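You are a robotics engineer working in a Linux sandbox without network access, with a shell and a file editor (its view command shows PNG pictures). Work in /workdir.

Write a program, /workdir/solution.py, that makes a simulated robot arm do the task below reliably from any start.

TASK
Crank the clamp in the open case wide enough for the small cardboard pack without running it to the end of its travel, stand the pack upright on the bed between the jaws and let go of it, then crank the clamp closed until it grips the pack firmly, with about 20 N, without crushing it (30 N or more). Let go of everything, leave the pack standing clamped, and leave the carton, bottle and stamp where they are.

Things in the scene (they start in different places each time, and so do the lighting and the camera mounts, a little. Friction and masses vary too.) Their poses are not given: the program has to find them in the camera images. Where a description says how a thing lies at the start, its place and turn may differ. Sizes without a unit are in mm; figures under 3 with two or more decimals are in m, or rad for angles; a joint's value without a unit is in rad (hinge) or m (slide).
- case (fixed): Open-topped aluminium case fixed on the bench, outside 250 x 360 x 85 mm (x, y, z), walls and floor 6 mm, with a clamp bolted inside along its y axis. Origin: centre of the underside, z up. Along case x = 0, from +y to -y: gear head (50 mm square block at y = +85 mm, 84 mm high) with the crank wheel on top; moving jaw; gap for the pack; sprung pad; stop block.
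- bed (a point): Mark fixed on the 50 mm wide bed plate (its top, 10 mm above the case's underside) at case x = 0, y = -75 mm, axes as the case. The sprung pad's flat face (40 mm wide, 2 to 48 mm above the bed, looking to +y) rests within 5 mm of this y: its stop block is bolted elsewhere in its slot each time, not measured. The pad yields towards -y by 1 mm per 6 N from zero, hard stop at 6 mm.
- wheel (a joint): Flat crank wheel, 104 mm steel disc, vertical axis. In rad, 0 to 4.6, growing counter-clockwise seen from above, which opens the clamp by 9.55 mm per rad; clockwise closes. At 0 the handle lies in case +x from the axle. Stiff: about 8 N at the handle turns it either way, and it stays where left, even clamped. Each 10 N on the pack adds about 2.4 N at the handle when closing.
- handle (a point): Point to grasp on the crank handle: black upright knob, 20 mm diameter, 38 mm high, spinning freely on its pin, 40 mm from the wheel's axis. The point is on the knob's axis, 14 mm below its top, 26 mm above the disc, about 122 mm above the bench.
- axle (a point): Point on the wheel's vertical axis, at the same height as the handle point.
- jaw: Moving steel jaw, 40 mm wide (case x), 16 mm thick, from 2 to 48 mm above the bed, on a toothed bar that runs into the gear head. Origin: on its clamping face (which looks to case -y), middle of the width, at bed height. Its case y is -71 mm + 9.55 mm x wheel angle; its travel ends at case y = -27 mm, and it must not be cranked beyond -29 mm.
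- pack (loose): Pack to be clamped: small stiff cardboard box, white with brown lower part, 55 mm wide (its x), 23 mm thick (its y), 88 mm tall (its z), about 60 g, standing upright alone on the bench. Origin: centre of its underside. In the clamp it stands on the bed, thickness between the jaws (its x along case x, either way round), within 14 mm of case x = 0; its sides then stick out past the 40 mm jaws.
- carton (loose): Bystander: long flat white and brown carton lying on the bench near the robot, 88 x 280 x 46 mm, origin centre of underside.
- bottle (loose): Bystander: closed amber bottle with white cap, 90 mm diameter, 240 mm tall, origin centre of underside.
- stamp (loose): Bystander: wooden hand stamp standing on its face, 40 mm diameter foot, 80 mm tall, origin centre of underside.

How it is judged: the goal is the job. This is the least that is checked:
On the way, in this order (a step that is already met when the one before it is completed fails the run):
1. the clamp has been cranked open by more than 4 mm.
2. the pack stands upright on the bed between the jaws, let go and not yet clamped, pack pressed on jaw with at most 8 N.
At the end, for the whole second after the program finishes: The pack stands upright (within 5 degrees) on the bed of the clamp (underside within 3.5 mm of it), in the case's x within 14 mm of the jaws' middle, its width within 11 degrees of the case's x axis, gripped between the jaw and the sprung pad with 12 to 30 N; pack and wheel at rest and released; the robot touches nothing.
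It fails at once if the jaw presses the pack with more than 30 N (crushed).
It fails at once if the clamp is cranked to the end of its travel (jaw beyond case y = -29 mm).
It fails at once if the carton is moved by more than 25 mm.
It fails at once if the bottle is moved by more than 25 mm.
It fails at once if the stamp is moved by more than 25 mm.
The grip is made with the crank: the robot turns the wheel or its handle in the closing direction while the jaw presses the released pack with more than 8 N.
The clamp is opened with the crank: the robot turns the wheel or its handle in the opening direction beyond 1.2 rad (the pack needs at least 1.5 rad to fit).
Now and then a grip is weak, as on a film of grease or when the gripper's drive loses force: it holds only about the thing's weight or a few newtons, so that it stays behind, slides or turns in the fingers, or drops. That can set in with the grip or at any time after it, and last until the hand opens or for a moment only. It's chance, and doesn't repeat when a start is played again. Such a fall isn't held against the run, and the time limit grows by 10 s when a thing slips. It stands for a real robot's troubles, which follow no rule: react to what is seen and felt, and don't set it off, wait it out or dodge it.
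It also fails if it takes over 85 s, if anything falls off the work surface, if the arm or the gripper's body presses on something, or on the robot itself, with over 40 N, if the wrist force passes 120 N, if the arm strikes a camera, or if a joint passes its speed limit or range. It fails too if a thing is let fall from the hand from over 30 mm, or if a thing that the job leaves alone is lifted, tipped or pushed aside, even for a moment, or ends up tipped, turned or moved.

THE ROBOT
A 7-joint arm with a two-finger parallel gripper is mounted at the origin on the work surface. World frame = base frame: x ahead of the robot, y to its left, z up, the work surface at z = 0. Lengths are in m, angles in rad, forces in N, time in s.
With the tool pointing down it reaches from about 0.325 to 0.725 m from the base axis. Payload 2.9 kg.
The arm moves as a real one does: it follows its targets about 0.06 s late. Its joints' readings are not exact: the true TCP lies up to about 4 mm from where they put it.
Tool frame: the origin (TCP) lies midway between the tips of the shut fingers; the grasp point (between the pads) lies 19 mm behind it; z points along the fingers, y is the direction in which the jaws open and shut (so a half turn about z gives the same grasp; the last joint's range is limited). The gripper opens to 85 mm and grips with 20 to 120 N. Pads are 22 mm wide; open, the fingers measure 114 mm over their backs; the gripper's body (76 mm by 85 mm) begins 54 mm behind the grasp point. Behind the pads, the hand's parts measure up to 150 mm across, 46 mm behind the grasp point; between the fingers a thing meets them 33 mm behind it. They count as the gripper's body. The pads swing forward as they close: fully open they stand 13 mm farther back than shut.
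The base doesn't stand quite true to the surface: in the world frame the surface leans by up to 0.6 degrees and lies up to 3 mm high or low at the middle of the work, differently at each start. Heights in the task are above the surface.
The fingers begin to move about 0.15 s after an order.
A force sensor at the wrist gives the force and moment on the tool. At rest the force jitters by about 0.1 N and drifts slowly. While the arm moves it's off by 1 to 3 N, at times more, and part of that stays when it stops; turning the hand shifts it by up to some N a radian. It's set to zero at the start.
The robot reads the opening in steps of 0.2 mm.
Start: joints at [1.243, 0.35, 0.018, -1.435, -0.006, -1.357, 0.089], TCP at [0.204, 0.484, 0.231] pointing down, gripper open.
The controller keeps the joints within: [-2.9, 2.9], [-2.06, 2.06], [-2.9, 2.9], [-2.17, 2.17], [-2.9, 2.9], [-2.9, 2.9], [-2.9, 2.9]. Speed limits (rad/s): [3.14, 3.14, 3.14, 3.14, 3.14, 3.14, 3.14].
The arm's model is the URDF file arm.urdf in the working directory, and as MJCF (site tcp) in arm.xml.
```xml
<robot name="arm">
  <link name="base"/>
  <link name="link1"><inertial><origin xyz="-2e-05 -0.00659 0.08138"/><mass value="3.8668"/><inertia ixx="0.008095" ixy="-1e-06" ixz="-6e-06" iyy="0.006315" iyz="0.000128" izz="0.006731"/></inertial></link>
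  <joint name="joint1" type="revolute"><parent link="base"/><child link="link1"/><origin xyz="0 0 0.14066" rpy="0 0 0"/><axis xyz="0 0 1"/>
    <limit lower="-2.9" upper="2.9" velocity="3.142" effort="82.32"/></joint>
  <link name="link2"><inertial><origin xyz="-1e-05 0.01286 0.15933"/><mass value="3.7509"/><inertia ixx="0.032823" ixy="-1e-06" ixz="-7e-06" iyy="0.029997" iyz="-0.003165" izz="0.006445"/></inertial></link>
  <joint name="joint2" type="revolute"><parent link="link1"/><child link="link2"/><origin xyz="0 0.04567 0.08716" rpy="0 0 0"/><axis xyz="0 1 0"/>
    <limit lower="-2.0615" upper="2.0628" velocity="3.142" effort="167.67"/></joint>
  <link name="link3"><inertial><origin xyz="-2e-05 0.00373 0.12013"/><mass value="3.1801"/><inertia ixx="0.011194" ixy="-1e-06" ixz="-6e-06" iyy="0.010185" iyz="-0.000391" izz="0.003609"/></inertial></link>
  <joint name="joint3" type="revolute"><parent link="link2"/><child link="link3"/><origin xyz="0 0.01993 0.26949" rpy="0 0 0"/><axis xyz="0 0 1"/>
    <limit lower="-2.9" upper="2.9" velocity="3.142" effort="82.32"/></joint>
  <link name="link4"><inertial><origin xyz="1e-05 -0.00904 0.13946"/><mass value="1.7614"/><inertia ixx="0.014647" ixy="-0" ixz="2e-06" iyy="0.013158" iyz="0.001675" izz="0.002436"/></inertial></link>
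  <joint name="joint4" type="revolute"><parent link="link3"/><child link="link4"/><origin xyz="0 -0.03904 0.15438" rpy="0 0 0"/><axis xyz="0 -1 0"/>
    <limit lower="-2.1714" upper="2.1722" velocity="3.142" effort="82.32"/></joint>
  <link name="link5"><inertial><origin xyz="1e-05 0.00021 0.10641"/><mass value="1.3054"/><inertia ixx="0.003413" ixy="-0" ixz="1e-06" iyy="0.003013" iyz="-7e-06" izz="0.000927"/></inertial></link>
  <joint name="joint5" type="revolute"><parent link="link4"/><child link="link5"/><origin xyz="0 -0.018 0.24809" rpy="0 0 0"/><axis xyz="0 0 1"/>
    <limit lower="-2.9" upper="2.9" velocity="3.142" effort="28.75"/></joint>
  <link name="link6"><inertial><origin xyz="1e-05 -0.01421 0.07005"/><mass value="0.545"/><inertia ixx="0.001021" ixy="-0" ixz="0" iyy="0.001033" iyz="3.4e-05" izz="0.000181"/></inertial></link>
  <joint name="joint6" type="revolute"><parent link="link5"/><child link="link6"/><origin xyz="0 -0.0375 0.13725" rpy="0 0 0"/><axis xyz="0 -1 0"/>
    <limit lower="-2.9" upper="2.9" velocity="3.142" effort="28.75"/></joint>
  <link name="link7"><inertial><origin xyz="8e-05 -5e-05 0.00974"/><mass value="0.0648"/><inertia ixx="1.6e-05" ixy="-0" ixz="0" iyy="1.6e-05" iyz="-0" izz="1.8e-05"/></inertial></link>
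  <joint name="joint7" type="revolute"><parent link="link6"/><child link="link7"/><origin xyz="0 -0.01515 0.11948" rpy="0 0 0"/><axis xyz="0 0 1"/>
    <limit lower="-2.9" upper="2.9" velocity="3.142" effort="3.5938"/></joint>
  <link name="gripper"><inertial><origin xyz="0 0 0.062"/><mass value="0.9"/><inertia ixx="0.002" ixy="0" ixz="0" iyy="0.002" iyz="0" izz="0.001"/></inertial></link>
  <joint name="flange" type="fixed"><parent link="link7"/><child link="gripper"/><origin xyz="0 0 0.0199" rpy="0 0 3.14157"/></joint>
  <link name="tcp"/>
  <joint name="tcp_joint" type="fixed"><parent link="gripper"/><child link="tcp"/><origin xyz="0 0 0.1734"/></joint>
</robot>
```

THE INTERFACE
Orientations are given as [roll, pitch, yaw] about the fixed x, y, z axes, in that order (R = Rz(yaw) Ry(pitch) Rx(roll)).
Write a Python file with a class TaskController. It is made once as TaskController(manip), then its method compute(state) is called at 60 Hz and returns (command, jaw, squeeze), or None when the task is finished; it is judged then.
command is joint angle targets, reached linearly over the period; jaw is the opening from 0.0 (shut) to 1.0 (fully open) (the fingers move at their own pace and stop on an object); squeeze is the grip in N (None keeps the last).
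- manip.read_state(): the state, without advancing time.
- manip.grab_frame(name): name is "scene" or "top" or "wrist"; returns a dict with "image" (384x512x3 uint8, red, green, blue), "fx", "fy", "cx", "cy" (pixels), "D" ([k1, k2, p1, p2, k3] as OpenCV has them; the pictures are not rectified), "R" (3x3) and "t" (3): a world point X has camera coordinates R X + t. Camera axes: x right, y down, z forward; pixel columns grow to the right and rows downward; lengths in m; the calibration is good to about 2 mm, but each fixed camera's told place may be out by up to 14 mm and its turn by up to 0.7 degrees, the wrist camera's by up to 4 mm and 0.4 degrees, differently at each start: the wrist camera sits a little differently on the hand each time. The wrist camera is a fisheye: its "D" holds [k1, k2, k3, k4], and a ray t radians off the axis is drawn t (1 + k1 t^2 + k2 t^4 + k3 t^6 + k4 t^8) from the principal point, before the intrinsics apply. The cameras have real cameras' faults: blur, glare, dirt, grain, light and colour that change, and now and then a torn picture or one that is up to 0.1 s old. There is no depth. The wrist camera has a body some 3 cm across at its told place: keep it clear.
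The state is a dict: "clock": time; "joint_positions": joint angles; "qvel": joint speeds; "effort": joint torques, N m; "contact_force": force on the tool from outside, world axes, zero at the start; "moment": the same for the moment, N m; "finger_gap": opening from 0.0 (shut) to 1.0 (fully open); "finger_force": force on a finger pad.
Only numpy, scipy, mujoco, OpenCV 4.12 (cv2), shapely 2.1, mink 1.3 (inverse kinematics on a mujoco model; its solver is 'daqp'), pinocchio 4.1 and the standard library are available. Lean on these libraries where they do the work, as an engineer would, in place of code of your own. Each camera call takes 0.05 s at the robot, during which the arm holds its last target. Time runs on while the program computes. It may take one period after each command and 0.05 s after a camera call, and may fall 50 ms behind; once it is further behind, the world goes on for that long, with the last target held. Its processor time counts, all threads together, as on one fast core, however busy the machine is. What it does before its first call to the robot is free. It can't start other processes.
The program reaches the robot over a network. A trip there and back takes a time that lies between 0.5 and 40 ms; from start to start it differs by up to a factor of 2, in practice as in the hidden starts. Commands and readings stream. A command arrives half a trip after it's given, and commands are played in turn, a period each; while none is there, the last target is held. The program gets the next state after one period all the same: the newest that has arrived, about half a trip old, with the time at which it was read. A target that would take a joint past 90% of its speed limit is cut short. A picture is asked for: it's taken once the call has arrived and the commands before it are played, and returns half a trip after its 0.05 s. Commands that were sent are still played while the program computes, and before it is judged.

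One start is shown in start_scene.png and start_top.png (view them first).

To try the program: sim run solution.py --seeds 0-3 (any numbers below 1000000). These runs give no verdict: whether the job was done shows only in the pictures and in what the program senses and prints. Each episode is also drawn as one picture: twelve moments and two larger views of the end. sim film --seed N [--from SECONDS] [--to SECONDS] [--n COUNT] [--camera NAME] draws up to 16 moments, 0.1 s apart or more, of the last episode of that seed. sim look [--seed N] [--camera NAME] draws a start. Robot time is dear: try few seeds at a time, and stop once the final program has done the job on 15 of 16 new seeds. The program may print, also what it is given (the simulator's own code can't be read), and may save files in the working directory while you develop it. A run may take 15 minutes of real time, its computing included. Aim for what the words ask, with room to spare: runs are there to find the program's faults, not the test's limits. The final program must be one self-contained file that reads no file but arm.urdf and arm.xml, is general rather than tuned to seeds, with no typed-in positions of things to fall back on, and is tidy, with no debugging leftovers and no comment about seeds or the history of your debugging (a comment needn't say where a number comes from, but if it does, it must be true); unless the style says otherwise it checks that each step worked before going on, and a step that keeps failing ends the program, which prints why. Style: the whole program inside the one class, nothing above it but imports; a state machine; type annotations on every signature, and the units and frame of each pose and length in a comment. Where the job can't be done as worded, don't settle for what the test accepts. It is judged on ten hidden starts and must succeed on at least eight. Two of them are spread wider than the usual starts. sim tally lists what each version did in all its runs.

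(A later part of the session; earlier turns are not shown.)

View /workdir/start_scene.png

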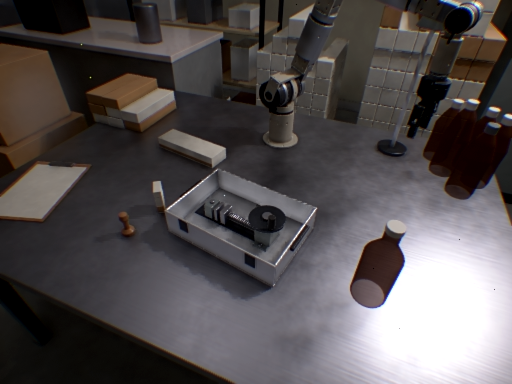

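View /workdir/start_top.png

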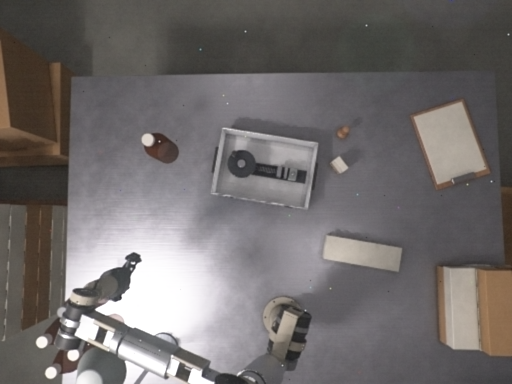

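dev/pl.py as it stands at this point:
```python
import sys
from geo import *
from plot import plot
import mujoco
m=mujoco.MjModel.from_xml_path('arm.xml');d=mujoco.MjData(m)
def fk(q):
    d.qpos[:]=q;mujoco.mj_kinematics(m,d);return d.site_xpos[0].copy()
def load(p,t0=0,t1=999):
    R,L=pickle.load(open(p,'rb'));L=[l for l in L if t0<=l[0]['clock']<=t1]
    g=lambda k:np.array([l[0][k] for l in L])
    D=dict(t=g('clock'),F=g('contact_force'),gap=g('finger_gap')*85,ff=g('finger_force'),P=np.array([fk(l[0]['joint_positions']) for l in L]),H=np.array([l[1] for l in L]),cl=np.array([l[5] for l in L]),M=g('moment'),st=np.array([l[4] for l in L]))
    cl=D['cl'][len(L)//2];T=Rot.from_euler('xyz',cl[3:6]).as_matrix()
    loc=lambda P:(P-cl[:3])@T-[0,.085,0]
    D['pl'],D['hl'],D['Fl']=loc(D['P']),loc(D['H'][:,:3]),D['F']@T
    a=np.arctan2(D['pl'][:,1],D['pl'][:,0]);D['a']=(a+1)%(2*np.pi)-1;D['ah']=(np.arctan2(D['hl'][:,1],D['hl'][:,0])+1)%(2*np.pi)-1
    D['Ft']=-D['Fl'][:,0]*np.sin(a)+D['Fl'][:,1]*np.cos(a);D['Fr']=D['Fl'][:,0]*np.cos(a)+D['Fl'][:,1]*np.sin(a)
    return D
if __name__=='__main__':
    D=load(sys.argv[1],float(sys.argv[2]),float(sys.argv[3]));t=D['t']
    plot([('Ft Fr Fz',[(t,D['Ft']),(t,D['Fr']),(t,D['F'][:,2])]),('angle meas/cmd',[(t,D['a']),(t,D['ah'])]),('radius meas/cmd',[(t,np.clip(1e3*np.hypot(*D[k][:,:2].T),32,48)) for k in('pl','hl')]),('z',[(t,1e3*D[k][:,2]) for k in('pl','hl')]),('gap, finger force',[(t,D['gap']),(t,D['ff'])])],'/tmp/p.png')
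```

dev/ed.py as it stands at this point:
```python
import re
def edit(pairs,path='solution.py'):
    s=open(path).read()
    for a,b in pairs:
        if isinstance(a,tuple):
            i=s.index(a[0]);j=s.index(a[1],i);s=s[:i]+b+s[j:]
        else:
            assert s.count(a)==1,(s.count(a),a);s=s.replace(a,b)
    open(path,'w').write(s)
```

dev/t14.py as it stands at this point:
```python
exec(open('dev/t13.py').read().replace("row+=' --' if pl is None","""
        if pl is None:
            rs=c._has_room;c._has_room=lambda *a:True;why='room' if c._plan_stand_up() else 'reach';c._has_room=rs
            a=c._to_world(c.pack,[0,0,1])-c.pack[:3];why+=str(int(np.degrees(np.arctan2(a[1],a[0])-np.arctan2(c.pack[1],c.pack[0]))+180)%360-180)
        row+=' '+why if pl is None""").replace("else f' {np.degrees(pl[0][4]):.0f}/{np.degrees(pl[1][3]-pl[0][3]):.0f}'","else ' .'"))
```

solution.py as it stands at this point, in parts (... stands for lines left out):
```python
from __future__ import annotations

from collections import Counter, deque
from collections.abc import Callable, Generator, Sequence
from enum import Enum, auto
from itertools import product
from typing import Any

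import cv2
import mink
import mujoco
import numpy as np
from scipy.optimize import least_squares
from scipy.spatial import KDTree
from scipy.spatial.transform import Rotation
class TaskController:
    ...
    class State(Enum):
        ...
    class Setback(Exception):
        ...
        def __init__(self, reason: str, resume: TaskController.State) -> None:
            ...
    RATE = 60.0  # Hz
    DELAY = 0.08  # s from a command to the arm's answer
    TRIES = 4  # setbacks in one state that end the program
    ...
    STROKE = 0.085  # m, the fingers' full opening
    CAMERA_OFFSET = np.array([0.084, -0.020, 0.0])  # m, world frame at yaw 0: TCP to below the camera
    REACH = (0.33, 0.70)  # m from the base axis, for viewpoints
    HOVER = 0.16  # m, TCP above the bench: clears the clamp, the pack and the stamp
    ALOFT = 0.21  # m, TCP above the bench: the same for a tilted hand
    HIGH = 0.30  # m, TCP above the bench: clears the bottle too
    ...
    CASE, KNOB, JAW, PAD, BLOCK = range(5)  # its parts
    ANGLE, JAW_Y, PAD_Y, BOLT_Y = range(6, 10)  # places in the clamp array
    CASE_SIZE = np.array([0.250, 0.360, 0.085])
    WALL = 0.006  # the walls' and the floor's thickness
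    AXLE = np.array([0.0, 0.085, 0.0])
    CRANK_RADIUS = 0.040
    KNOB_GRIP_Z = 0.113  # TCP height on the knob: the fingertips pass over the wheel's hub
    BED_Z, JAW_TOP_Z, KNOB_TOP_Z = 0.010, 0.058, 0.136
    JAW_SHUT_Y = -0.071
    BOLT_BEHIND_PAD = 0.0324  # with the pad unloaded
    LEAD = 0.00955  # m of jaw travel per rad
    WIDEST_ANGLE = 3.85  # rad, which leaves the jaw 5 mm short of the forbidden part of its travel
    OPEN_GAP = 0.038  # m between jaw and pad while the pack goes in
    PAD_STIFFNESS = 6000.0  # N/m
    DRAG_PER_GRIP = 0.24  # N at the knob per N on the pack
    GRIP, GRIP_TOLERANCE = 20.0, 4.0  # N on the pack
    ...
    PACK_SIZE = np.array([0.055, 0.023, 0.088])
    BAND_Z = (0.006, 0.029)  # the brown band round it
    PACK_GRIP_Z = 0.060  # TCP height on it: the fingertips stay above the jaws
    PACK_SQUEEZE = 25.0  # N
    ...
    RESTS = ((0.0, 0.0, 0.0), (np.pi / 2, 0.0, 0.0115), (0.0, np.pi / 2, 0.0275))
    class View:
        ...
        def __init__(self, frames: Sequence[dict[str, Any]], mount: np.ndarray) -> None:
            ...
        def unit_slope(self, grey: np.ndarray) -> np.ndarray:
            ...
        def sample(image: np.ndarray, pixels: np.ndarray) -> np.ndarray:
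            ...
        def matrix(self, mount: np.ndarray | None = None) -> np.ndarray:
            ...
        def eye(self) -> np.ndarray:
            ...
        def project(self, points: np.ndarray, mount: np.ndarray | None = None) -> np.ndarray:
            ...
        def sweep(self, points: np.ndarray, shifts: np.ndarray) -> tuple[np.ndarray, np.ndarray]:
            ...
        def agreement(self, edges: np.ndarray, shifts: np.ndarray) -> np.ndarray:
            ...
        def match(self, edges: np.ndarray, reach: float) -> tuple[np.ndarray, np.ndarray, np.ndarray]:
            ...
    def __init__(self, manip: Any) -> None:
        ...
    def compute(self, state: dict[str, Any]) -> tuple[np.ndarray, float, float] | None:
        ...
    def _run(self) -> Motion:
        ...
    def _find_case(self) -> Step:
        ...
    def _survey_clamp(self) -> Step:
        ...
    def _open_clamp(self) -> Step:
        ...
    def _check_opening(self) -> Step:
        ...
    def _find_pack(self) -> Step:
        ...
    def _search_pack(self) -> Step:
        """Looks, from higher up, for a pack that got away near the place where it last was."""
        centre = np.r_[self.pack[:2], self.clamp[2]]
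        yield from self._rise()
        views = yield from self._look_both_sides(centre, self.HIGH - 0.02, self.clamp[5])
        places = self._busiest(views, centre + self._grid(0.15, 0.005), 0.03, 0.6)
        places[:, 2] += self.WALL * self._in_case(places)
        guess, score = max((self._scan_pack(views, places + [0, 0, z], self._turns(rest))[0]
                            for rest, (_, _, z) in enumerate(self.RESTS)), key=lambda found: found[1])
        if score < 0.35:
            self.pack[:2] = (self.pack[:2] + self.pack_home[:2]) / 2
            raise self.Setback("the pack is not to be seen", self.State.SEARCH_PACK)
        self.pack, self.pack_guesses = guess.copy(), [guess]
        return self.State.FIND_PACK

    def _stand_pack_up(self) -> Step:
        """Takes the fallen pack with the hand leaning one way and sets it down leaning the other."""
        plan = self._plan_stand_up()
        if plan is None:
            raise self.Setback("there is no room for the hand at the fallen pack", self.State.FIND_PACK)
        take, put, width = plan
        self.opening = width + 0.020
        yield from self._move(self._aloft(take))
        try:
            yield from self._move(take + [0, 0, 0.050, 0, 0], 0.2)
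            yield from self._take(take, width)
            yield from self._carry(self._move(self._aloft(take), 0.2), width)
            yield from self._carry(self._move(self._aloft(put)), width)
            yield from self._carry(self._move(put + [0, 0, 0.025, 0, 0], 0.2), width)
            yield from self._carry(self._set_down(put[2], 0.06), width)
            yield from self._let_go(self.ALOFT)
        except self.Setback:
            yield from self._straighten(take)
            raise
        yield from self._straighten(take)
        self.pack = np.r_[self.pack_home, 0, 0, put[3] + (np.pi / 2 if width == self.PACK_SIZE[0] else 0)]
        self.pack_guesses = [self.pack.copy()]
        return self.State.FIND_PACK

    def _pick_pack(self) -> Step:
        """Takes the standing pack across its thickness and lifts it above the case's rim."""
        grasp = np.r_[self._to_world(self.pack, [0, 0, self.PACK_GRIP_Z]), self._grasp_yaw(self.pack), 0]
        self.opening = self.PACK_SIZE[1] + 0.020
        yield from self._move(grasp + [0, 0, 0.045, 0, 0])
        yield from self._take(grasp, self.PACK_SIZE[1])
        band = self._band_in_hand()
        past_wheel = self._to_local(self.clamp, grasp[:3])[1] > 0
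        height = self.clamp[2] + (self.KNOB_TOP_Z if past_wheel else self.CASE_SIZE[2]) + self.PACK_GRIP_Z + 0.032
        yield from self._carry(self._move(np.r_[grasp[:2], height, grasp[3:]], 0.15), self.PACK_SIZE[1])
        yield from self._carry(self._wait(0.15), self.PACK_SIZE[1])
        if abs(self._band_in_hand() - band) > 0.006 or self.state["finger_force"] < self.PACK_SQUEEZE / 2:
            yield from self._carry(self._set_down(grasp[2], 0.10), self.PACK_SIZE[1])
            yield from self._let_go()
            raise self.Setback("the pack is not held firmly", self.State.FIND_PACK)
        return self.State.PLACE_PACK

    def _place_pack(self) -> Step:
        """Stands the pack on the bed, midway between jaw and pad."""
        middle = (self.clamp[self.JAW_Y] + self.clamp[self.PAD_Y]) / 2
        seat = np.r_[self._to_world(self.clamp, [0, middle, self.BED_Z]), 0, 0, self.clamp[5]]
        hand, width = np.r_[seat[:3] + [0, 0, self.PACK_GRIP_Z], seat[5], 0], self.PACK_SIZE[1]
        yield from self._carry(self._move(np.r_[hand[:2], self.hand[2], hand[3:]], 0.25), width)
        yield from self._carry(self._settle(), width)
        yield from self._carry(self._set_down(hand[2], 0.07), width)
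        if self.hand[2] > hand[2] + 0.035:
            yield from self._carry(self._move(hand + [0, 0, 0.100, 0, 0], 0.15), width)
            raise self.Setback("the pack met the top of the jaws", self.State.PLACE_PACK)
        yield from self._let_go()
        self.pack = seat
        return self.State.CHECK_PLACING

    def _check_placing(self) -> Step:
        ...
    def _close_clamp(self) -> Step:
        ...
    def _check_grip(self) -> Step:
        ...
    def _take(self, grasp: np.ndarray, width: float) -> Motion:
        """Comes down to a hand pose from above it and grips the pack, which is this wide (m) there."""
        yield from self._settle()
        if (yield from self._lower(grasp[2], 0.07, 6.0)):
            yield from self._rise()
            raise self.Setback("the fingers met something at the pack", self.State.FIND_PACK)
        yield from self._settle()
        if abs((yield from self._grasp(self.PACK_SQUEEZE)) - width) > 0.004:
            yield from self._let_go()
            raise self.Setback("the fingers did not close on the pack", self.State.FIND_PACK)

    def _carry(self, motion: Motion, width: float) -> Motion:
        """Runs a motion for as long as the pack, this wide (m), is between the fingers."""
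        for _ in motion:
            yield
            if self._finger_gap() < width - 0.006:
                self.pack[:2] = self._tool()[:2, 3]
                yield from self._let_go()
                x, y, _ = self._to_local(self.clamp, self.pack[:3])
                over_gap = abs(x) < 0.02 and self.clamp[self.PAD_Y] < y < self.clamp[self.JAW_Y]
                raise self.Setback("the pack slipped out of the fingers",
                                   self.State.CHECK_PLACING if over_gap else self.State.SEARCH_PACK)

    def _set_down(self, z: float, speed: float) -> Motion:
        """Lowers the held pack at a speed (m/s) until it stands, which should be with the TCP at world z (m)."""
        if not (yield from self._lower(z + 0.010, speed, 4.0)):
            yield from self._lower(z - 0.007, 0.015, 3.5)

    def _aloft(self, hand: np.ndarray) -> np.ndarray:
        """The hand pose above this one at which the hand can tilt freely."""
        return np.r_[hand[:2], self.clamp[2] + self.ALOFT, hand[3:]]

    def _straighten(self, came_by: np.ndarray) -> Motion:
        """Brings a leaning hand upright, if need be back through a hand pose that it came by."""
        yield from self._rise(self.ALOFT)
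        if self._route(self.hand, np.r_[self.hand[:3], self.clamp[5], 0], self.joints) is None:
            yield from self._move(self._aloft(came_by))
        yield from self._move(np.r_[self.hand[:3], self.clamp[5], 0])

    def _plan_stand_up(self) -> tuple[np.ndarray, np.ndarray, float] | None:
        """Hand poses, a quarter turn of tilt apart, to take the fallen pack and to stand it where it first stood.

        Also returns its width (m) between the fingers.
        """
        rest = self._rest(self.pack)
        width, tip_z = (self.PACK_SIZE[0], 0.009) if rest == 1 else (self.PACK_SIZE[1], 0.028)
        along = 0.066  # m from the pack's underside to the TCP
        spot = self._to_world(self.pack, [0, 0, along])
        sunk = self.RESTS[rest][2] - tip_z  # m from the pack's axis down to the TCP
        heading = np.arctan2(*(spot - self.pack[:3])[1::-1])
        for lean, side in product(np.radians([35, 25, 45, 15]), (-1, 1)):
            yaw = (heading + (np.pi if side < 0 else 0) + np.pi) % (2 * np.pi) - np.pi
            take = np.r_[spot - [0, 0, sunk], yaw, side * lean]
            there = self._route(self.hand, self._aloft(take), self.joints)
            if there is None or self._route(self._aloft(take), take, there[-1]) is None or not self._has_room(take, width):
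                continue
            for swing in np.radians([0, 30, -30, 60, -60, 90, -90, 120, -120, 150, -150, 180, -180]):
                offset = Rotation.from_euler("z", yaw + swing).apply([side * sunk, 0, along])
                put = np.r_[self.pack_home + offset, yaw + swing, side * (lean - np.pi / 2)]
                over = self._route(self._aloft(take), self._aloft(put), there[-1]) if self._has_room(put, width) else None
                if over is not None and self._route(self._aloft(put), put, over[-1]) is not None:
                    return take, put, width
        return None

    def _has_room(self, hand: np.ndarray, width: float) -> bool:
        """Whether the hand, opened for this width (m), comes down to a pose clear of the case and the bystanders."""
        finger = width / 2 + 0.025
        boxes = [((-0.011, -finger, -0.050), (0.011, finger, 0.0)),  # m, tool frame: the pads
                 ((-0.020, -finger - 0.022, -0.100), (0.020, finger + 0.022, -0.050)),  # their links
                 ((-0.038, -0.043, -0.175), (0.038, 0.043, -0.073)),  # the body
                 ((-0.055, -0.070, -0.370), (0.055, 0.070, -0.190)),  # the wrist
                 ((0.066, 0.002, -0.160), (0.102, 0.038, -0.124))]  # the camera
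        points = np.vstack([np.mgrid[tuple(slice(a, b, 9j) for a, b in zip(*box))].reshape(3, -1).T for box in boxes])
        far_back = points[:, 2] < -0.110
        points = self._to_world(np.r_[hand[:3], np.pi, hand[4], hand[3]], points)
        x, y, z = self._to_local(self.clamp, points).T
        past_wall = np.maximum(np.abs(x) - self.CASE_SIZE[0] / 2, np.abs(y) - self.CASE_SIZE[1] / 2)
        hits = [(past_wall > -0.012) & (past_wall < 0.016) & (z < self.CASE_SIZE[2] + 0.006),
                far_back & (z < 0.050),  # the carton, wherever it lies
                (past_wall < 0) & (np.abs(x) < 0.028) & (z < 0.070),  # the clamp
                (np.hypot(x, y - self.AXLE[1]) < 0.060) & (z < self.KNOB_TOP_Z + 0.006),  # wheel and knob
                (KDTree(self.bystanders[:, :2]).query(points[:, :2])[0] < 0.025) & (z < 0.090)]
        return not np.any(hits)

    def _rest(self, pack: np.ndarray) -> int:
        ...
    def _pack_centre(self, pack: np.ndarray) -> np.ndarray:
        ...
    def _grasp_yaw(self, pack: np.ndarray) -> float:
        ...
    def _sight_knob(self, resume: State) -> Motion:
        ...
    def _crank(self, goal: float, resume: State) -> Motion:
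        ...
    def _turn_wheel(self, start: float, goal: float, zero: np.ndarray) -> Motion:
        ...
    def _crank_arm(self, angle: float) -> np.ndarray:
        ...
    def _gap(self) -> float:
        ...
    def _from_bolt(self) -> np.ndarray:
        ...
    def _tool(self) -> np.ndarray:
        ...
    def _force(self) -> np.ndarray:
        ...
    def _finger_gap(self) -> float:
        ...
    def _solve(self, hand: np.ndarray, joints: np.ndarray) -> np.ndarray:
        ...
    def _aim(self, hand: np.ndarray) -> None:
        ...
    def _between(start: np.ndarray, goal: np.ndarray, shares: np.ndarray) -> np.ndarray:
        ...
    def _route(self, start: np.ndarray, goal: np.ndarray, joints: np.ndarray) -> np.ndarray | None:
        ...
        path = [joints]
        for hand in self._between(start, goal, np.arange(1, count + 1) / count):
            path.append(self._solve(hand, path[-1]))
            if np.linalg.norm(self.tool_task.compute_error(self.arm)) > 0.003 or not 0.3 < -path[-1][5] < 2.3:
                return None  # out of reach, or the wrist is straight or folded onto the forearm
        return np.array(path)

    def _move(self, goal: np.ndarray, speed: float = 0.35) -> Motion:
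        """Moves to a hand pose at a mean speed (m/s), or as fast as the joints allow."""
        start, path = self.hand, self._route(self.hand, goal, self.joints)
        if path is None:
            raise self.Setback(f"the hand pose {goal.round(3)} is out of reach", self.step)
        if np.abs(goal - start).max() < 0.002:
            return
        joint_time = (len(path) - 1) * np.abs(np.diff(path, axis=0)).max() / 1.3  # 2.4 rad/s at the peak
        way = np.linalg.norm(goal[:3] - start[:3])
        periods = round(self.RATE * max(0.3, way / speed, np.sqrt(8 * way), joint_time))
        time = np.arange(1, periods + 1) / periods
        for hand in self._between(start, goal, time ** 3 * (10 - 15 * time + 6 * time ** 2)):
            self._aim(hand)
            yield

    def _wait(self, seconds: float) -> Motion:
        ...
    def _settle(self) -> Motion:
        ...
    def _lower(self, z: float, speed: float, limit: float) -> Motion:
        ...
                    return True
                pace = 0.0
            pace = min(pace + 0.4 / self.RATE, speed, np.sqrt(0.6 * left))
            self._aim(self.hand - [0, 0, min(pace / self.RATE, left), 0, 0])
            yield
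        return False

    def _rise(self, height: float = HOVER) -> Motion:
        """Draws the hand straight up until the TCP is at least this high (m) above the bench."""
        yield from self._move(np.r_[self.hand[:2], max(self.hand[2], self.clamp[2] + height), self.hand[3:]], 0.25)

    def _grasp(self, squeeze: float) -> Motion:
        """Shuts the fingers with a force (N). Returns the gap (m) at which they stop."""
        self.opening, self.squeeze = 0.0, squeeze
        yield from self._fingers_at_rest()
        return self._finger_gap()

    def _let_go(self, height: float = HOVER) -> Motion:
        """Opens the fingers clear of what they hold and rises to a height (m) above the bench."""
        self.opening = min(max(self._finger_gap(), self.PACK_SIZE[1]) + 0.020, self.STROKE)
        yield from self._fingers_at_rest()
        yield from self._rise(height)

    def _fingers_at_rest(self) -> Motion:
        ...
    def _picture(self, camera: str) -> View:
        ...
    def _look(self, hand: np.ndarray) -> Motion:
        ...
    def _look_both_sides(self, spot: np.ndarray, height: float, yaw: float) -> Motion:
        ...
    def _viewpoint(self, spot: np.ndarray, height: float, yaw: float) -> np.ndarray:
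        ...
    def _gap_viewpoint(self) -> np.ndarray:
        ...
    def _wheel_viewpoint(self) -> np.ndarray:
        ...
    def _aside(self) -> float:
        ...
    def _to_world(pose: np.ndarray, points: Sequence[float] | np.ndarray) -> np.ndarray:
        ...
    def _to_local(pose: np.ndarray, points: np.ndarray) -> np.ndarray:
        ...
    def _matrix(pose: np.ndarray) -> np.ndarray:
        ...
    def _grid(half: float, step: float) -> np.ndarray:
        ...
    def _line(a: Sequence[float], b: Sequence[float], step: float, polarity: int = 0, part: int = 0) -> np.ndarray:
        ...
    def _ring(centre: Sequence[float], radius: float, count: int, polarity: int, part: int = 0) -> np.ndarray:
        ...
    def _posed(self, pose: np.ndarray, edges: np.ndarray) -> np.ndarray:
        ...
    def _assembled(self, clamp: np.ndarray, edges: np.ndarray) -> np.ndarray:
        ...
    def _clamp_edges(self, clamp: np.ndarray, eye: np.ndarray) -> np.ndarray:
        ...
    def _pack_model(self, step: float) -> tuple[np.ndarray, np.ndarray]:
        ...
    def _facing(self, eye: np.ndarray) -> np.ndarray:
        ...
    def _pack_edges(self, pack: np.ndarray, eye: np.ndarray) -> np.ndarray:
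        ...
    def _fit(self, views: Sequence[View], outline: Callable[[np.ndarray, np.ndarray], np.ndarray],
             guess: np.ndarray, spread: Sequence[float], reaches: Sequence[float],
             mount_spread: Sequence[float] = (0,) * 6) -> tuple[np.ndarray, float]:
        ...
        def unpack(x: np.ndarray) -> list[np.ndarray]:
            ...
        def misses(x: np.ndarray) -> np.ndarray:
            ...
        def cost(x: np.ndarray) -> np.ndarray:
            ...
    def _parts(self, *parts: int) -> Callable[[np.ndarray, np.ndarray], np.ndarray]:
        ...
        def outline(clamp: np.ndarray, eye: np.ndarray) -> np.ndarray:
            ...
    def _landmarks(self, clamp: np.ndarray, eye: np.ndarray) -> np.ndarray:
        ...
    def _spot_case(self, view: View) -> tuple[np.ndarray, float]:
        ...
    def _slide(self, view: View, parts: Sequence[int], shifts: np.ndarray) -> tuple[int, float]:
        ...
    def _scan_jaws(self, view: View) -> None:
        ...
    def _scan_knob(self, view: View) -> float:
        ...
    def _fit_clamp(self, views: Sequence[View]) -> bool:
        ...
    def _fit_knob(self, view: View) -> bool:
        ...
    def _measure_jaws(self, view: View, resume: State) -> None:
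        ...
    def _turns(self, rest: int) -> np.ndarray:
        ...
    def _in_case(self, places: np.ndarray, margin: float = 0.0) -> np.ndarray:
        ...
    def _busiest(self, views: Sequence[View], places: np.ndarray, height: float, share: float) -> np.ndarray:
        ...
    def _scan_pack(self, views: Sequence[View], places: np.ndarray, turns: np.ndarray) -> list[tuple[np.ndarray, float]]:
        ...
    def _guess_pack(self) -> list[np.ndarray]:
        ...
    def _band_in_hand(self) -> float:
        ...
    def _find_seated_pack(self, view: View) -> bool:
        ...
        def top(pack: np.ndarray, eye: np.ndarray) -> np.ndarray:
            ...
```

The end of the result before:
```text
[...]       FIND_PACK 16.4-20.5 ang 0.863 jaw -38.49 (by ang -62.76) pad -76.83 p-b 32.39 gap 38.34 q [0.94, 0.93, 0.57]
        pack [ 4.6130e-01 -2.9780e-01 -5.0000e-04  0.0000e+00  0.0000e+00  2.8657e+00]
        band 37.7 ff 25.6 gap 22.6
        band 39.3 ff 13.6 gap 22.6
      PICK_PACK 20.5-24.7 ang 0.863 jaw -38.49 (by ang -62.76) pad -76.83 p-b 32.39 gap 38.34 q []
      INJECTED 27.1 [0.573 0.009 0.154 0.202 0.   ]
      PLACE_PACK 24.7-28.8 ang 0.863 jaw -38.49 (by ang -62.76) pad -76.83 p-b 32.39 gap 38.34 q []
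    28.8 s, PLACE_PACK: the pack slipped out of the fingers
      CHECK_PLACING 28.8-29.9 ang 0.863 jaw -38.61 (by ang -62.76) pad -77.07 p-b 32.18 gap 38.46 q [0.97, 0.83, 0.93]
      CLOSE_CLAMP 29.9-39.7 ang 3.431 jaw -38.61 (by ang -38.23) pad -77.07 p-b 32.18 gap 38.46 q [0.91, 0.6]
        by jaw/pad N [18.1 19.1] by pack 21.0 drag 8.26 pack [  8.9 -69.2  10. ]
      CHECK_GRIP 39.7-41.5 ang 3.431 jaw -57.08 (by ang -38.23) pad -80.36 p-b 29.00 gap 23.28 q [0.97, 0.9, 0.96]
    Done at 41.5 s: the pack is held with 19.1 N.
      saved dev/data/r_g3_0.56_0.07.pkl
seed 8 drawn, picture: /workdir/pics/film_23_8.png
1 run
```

```bash
cd /workdir; export OMP_NUM_THREADS=1; cat > dev/t15.py <<'EOF'
from pl import *
D=load(sys.argv[1],float(sys.argv[2]),float(sys.argv[3]));t=D['t']
plot([('ff',[(t,D['ff'])]),('gap',[(t,np.clip(D['gap'],15,27))]),('F',[(t,D['F'][:,k]) for k in range(3)]),('z',[(t,D['pl'][:,2])])],'/tmp/p.png')
EOF
python dev/t15.py dev/data/r_g3* 22 29
python - <<'EOF'
import sys;sys.path.insert(0,'dev')
from pl import *
import glob
for p in sorted(glob.glob('dev/data/r_*')):
    D=load(p);o=[]
    for st,lo in(('OPEN_CLAMP',17),('PICK_PACK',21),('PLACE_PACK',21),('CLOSE_CLAMP',17)):
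        m=(D['st']==st)&(D['gap']>lo)&(D['gap']<lo+3);m=m&np.roll(m,8)&np.roll(m,-8)
        if m.any(): o.append(f"{D['ff'][m].min():.0f}-{D['ff'][m].max():.0f}")
    print(p,o)
EOF
```

View /tmp/p.png

```text
dev/data/r_a_0.59_0.10.pkl ['52-54']
dev/data/r_b_0.59_0.10.pkl ['52-54', '27-28', '53-55']
dev/data/r_c_0.42_0.09.pkl ['54-55', '25-25', '25-26', '54-57']
dev/data/r_c_0.44_-0.01.pkl ['51-53', '25-26', '25-27', '53-55']
dev/data/r_c_0.51_0.09.pkl ['51-52', '26-27', '26-28', '52-54']
dev/data/r_c_0.66_0.13.pkl ['52-54', '26-26', '26-27', '54-57']
dev/data/r_d_0.44_0.12.pkl ['52-54', '27-27', '27-28', '52-53']
dev/data/r_d_0.50_0.13.pkl ['52-54', '26-26', '10-26', '54-55']
dev/data/r_d_0.60_0.17.pkl ['52-54', '28-28', '28-28', '54-55']
dev/data/r_d_0.63_0.17.pkl ['52-54', '26-26', '26-27', '52-54']
dev/data/r_f1_0.50_0.15.pkl ['53-55', '25-26', '25-25']
dev/data/r_f2_0.65_0.01.pkl ['53-54', '27-27', '27-28', '53-56']
dev/data/r_f3_0.50_0.15.pkl ['53-55', '25-25', '25-26', '54-56']
dev/data/r_g1_0.53_0.16.pkl ['53-54', '27-27', '27-27']
dev/data/r_g2_0.56_0.12.pkl ['52-54', '26-26', '26-27', '53-54']
dev/data/r_g3_0.56_0.07.pkl ['52-54', '14-14', '14-14', '53-54']
```

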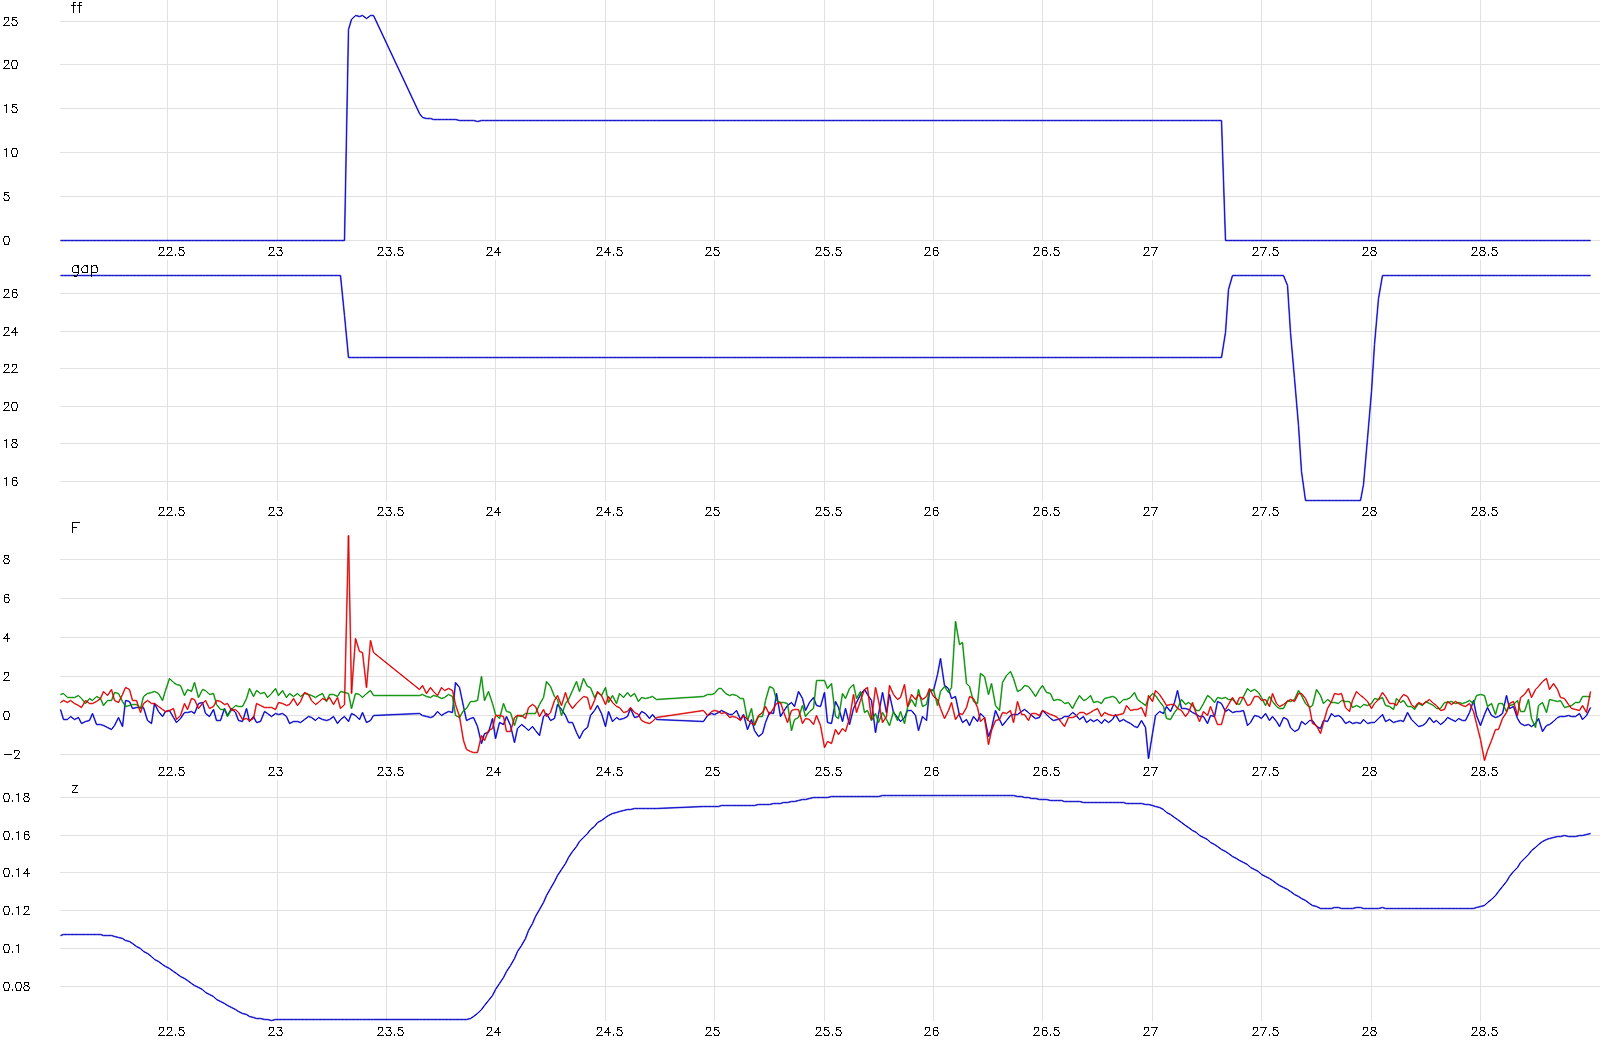

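```bash
cd /workdir; export OMP_NUM_THREADS=1; python dev/t15.py dev/data/r_d_0.50* 25 33; cat > /tmp/e8.py <<'EOF'
import sys;sys.path.insert(0,'dev')
from ed import edit
edit([
(('        yield from self._carry(self._move(np.r_[grasp[:2], height','            yield from self._carry(self._set_down(grasp[2]'),'''        lift = chain(self._move(np.r_[grasp[:2], height, grasp[3:]], 0.15), self._wait(0.15))
        yield from self._carry(takewhile(lambda _: self._grip_is_firm(), lift), self.PACK_SIZE[1])
        if not self._grip_is_firm() or self.hand[2] < height - 0.001 or abs(self._band_in_hand() - band) > 0.006:
'''),
('from itertools import product','from itertools import chain, product, takewhile'),
('import Callable, Generator, Sequence','import Callable, Generator, Iterable, Sequence'),
('def _carry(self, motion: Motion,','def _carry(self, motion: Iterable[None],'),
('''    def _set_down(self''','''    def _grip_is_firm(self) -> bool:
        return self.state["finger_force"] > 0.7 * self.squeeze

    def _set_down(self'''),
(('        yield from self._move(self._aloft(take))\n        try:','            yield from self._carry(self._move(self._aloft(put))'),'''        above, near = self._approach(take)
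        yield from self._move(above)
        try:
            yield from self._move(near, 0.2)
            yield from self._take(take, width)
            yield from self._carry(chain(self._move(near), self._move(above, 0.2)), width)
'''),
('''            yield from self._straighten(take)
            raise
        yield from self._straighten(take)
''','''            yield from self._straighten(above)
            raise
        yield from self._straighten(above)
'''),
('''            yield from self._let_go(self.ALOFT)
''','''            yield from self._let_go()
'''),
(('    def _straighten','    def _plan_stand_up'),'''    def _approach(self, take: np.ndarray) -> tuple[np.ndarray, np.ndarray]:
        """The hand poses on the way down to a leaning one: upright and aloft, then leaning and near."""
        return self._aloft(take) * [1, 1, 1, 1, 0], take + [0, 0, 0.045, 0, 0]

    def _straighten(self, came_by: np.ndarray) -> Motion:
        """Brings a leaning hand upright, if need be back through a hand pose that it came by."""
        upright = self._aloft(np.r_[self.hand[:3], self.clamp[5], 0])
        if self._route(self.hand, upright, self.joints) is None:
            yield from self._move(came_by)
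        yield from self._move(upright)

'''),
(('            there = self._route(self.hand, self._aloft(take)','    def _has_room'),'''            above, near = self._approach(take)
            if not (self._has_room(take, width) and self._can_follow(above, near, take)):
                continue
            for swing in np.radians([0, 30, -30, 60, -60, 90, -90, 120, -120, 150, -150, 180, -180]):
                offset = Rotation.from_euler("z", yaw + swing).apply([side * sunk, 0, along])
                put = np.r_[self.pack_home + offset, yaw + swing, side * (lean - np.pi / 2)]
                if self._has_room(put, width) and self._can_follow(above, self._aloft(put), put):
                    return take, put, width
        return None

'''),
('''    def _move(self''','''    def _can_follow(self, *hands: np.ndarray) -> bool:
        """Whether the arm can go through these hand poses in turn."""
        joints = self.joints
        for start, goal in zip((self.hand, *hands), hands):
            if (path := self._route(start, goal, joints)) is None:
                return False
            joints = path[-1]
        return True

    def _move(self'''),
(('    def _rise(self','    def _grasp(self'),'''    def _rise(self) -> Motion:
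        """Draws the hand straight up until it is clear of everything on the bench."""
        yield from self._move(np.r_[self.hand[:2], max(self.hand[2], self.clamp[2] + self.HOVER), self.hand[3:]], 0.25)

'''),
(('    def _let_go(self','        self.opening = min(max'),'''    def _let_go(self) -> Motion:
        """Opens the fingers clear of what they hold and draws the hand up."""
'''),
('self._rise(height)','self._rise()'),
])
EOF
python /tmp/e8.py; python dev/t14.py; . dev/runf.sh; runf h1 6 "('PLACE_PACK',0.45,0.2,0.38)"; runf h2 19 "('PLACE_PACK',0.0,0.2,0.38)"
```

View /tmp/p.png

```text
[ 0.38 -0.29]  . . . . room-145 . . room179 . reach-176 . . . . room174 . 0.12
[ 0.45 -0.31]  . . . . room-175 room70 . . . . . . room36 . . room121 0.19
[ 0.53 -0.23]  . . room154 . . . . room20 . room132 . room156 . . . . 0.15
[ 0.54 -0.38]  . . . . . . reach7 . . reach-3 reach7 . . reach32 . . 0.2
[ 0.38 -0.27]  . . . . . . . . . . . . . . . reach169 0.15
[ 0.53 -0.24]  . . . . room80 . . . . . . . . . . . 0.12
[ 0.6  -0.37]  . . . . reach-12 reach10 room116 . . . reach-51 . . . reach59 . 0.22
[ 0.62 -0.24]  reach-16 . . . . . reach-29 reach14 . . room-1 . . . reach-10 . 0.22
0.78125
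seed 6: ran (81.65 s, 1.59 s of it while the program computed)
  peaks (forces smoothed over 0.04 s; joint_speed as a share of its limit): {'wrist_N': 15.04, 'joint_speed': 0.79}
  printed:
      OPEN_CLAMP 7.2-15.7 ang 0.930 jaw -62.21 (by ang -62.11) pad -74.12 p-b 32.01 gap 11.91 q [0.89, 0.67]
      CHECK_OPENING 15.7-17.8 ang 0.930 jaw -36.01 (by ang -62.11) pad -74.21 p-b 32.21 gap 38.20 q [0.74, 0.99]
      FIND_PACK 17.8-22.4 ang 0.930 jaw -36.01 (by ang -62.11) pad -74.21 p-b 32.21 gap 38.20 q [0.91, 0.82, 0.63]
        pack [ 4.9760e-01 -3.0950e-01  1.4000e-03  0.0000e+00  0.0000e+00  1.5017e+00]
        band 33.8 ff 27.3 gap 22.4
        band 32.2 ff 27.1 gap 22.4
      PICK_PACK 22.4-26.8 ang 0.930 jaw -36.01 (by ang -62.11) pad -74.21 p-b 32.21 gap 38.20 q []
      INJECTED 27.2 [ 0.502 -0.299  0.177 -1.601  0.   ]
      PLACE_PACK 26.8-28.3 ang 0.930 jaw -36.01 (by ang -62.11) pad -74.21 p-b 32.21 gap 38.20 q []
    28.3 s, PLACE_PACK: the pack slipped out of the fingers
      SEARCH_PACK 28.3-31.9 ang 0.930 jaw -36.01 (by ang -62.11) pad -74.21 p-b 32.21 gap 38.20 q []
      FIND_PACK 31.9-36.0 ang 0.930 jaw -36.01 (by ang -62.11) pad -74.21 p-b 32.21 gap 38.20 q [0.4]
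        pack [ 0.5405 -0.3017  0.0278  0.      1.5708  5.2254]
      STAND_PACK_UP 36.0-52.8 ang 0.930 jaw -36.01 (by ang -62.11) pad -74.21 p-b 32.21 gap 38.20 q []
      FIND_PACK 52.8-56.5 ang 0.930 jaw -36.01 (by ang -62.11) pad -74.21 p-b 32.21 gap 38.20 q [0.52]
        pack [ 4.9810e-01 -3.0930e-01  1.2000e-03  0.0000e+00  0.0000e+00  1.5571e+00]
        band 29.6 ff 27.2 gap 22.4
        band 27.7 ff 27.0 gap 22.4
      PICK_PACK 56.5-60.5 ang 0.930 jaw -36.01 (by ang -62.11) pad -74.21 p-b 32.21 gap 38.20 q []
      PLACE_PACK 60.5-66.5 ang 0.930 jaw -36.01 (by ang -62.11) pad -74.21 p-b 32.21 gap 38.20 q []
      CHECK_PLACING 66.5-67.4 ang 0.930 jaw -35.72 (by ang -62.11) pad -74.01 p-b 32.20 gap 38.29 q [0.84, 0.78, 0.98]
      CLOSE_CLAMP 67.4-77.8 ang 3.652 jaw -35.72 (by ang -36.12) pad -74.01 p-b 32.20 gap 38.29 q [0.9, 0.67]
        by jaw/pad N [21.6 20. ] by pack 25.1 drag 8.01 pack [ -2.  -66.6  10. ]
      CHECK_GRIP 77.8-80.0 ang 3.652 jaw -54.38 (by ang -36.12) pad -77.20 p-b 28.87 gap 22.82 q [0.74, 0.81, 0.98]
    Done at 80.0 s: the pack is held with 21.6 N.
      saved dev/data/r_h1_0.53_0.16.pkl
seed 6 drawn, picture: /workdir/pics/film_24_6.png
1 run
seed 19: ran (44.12 s, 1.7 s of it while the program computed)
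  peaks (forces smoothed over 0.04 s; joint_speed as a share of its limit): {'wrist_N': 14.22, 'joint_speed': 0.79}
  printed:
      OPEN_CLAMP 6.9-15.9 ang 0.528 jaw -67.02 (by ang -65.95) pad -73.87 p-b 32.14 gap 6.85 q [0.92, 0.71]
      CHECK_OPENING 15.9-17.7 ang 0.528 jaw -35.40 (by ang -65.95) pad -74.07 p-b 32.13 gap 38.67 q [0.88, 1.0]
      FIND_PACK 17.7-22.1 ang 0.528 jaw -35.40 (by ang -65.95) pad -74.07 p-b 32.13 gap 38.67 q [0.92, 0.97, 0.71]
        pack [ 0.515  -0.2051 -0.0029  0.      0.     -0.0697]
        band 38.8 ff 25.4 gap 22.4
        band 38.7 ff 24.9 gap 22.4
      PICK_PACK 22.1-26.1 ang 0.528 jaw -35.40 (by ang -65.95) pad -74.07 p-b 32.13 gap 38.67 q []
      INJECTED 26.3 [ 0.515 -0.205  0.174 -0.07   0.   ]
      PLACE_PACK 26.1-27.4 ang 0.528 jaw -35.40 (by ang -65.95) pad -74.07 p-b 32.13 gap 38.67 q []
    27.4 s, PLACE_PACK: the pack slipped out of the fingers
      SEARCH_PACK 27.4-30.9 ang 0.528 jaw -35.40 (by ang -65.95) pad -74.07 p-b 32.13 gap 38.67 q []
      FIND_PACK 30.9-35.0 ang 0.528 jaw -35.40 (by ang -65.95) pad -74.07 p-b 32.13 gap 38.67 q [0.69]
        pack [ 0.5124 -0.1777  0.0108  1.5708  0.      2.8644]
      STAND_PACK_UP 35.0-35.0 ang 0.528 jaw -35.40 (by ang -65.95) pad -74.07 p-b 32.13 gap 38.67 q []
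    35.0 s, STAND_PACK_UP: there is no room for the hand at the fallen pack
      FIND_PACK 35.0-37.4 ang 0.528 jaw -35.40 (by ang -65.95) pad -74.07 p-b 32.13 gap 38.67 q [0.69]
        pack [ 0.5124 -0.1777  0.0107  1.5708  0.      2.8627]
      STAND_PACK_UP 37.4-37.4 ang 0.528 jaw -35.40 (by ang -65.95) pad -74.07 p-b 32.13 gap 38.67 q []
    37.4 s, STAND_PACK_UP: there is no room for the hand at the fallen pack
      FIND_PACK 37.4-39.9 ang 0.528 jaw -35.40 (by ang -65.95) pad -74.07 p-b 32.13 gap 38.67 q [0.7]
        pack [ 0.5125 -0.1778  0.0107  1.5708  0.      2.865 ]
      STAND_PACK_UP 39.9-39.9 ang 0.528 jaw -35.40 (by ang -65.95) pad -74.07 p-b 32.13 gap 38.67 q []
    39.9 s, STAND_PACK_UP: there is no room for the hand at the fallen pack
      FIND_PACK 39.9-42.4 ang 0.528 jaw -35.40 (by ang -65.95) pad -74.07 p-b 32.13 gap 38.67 q [0.69]
        pack [ 0.5125 -0.1778  0.0109  1.5708  0.      2.8639]
      STAND_PACK_UP 42.4-42.4 ang 0.528 jaw -35.40 (by ang -65.95) pad -74.07 p-b 32.13 gap 38.67 q []
    42.4 s, STAND_PACK_UP: there is no room for the hand at the fallen pack
    Giving up: STAND_PACK_UP failed 4 times.
      saved dev/data/r_h2_0.58_0.14.pkl
seed 19 drawn, picture: /workdir/pics/film_25_19.png
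1 run
```

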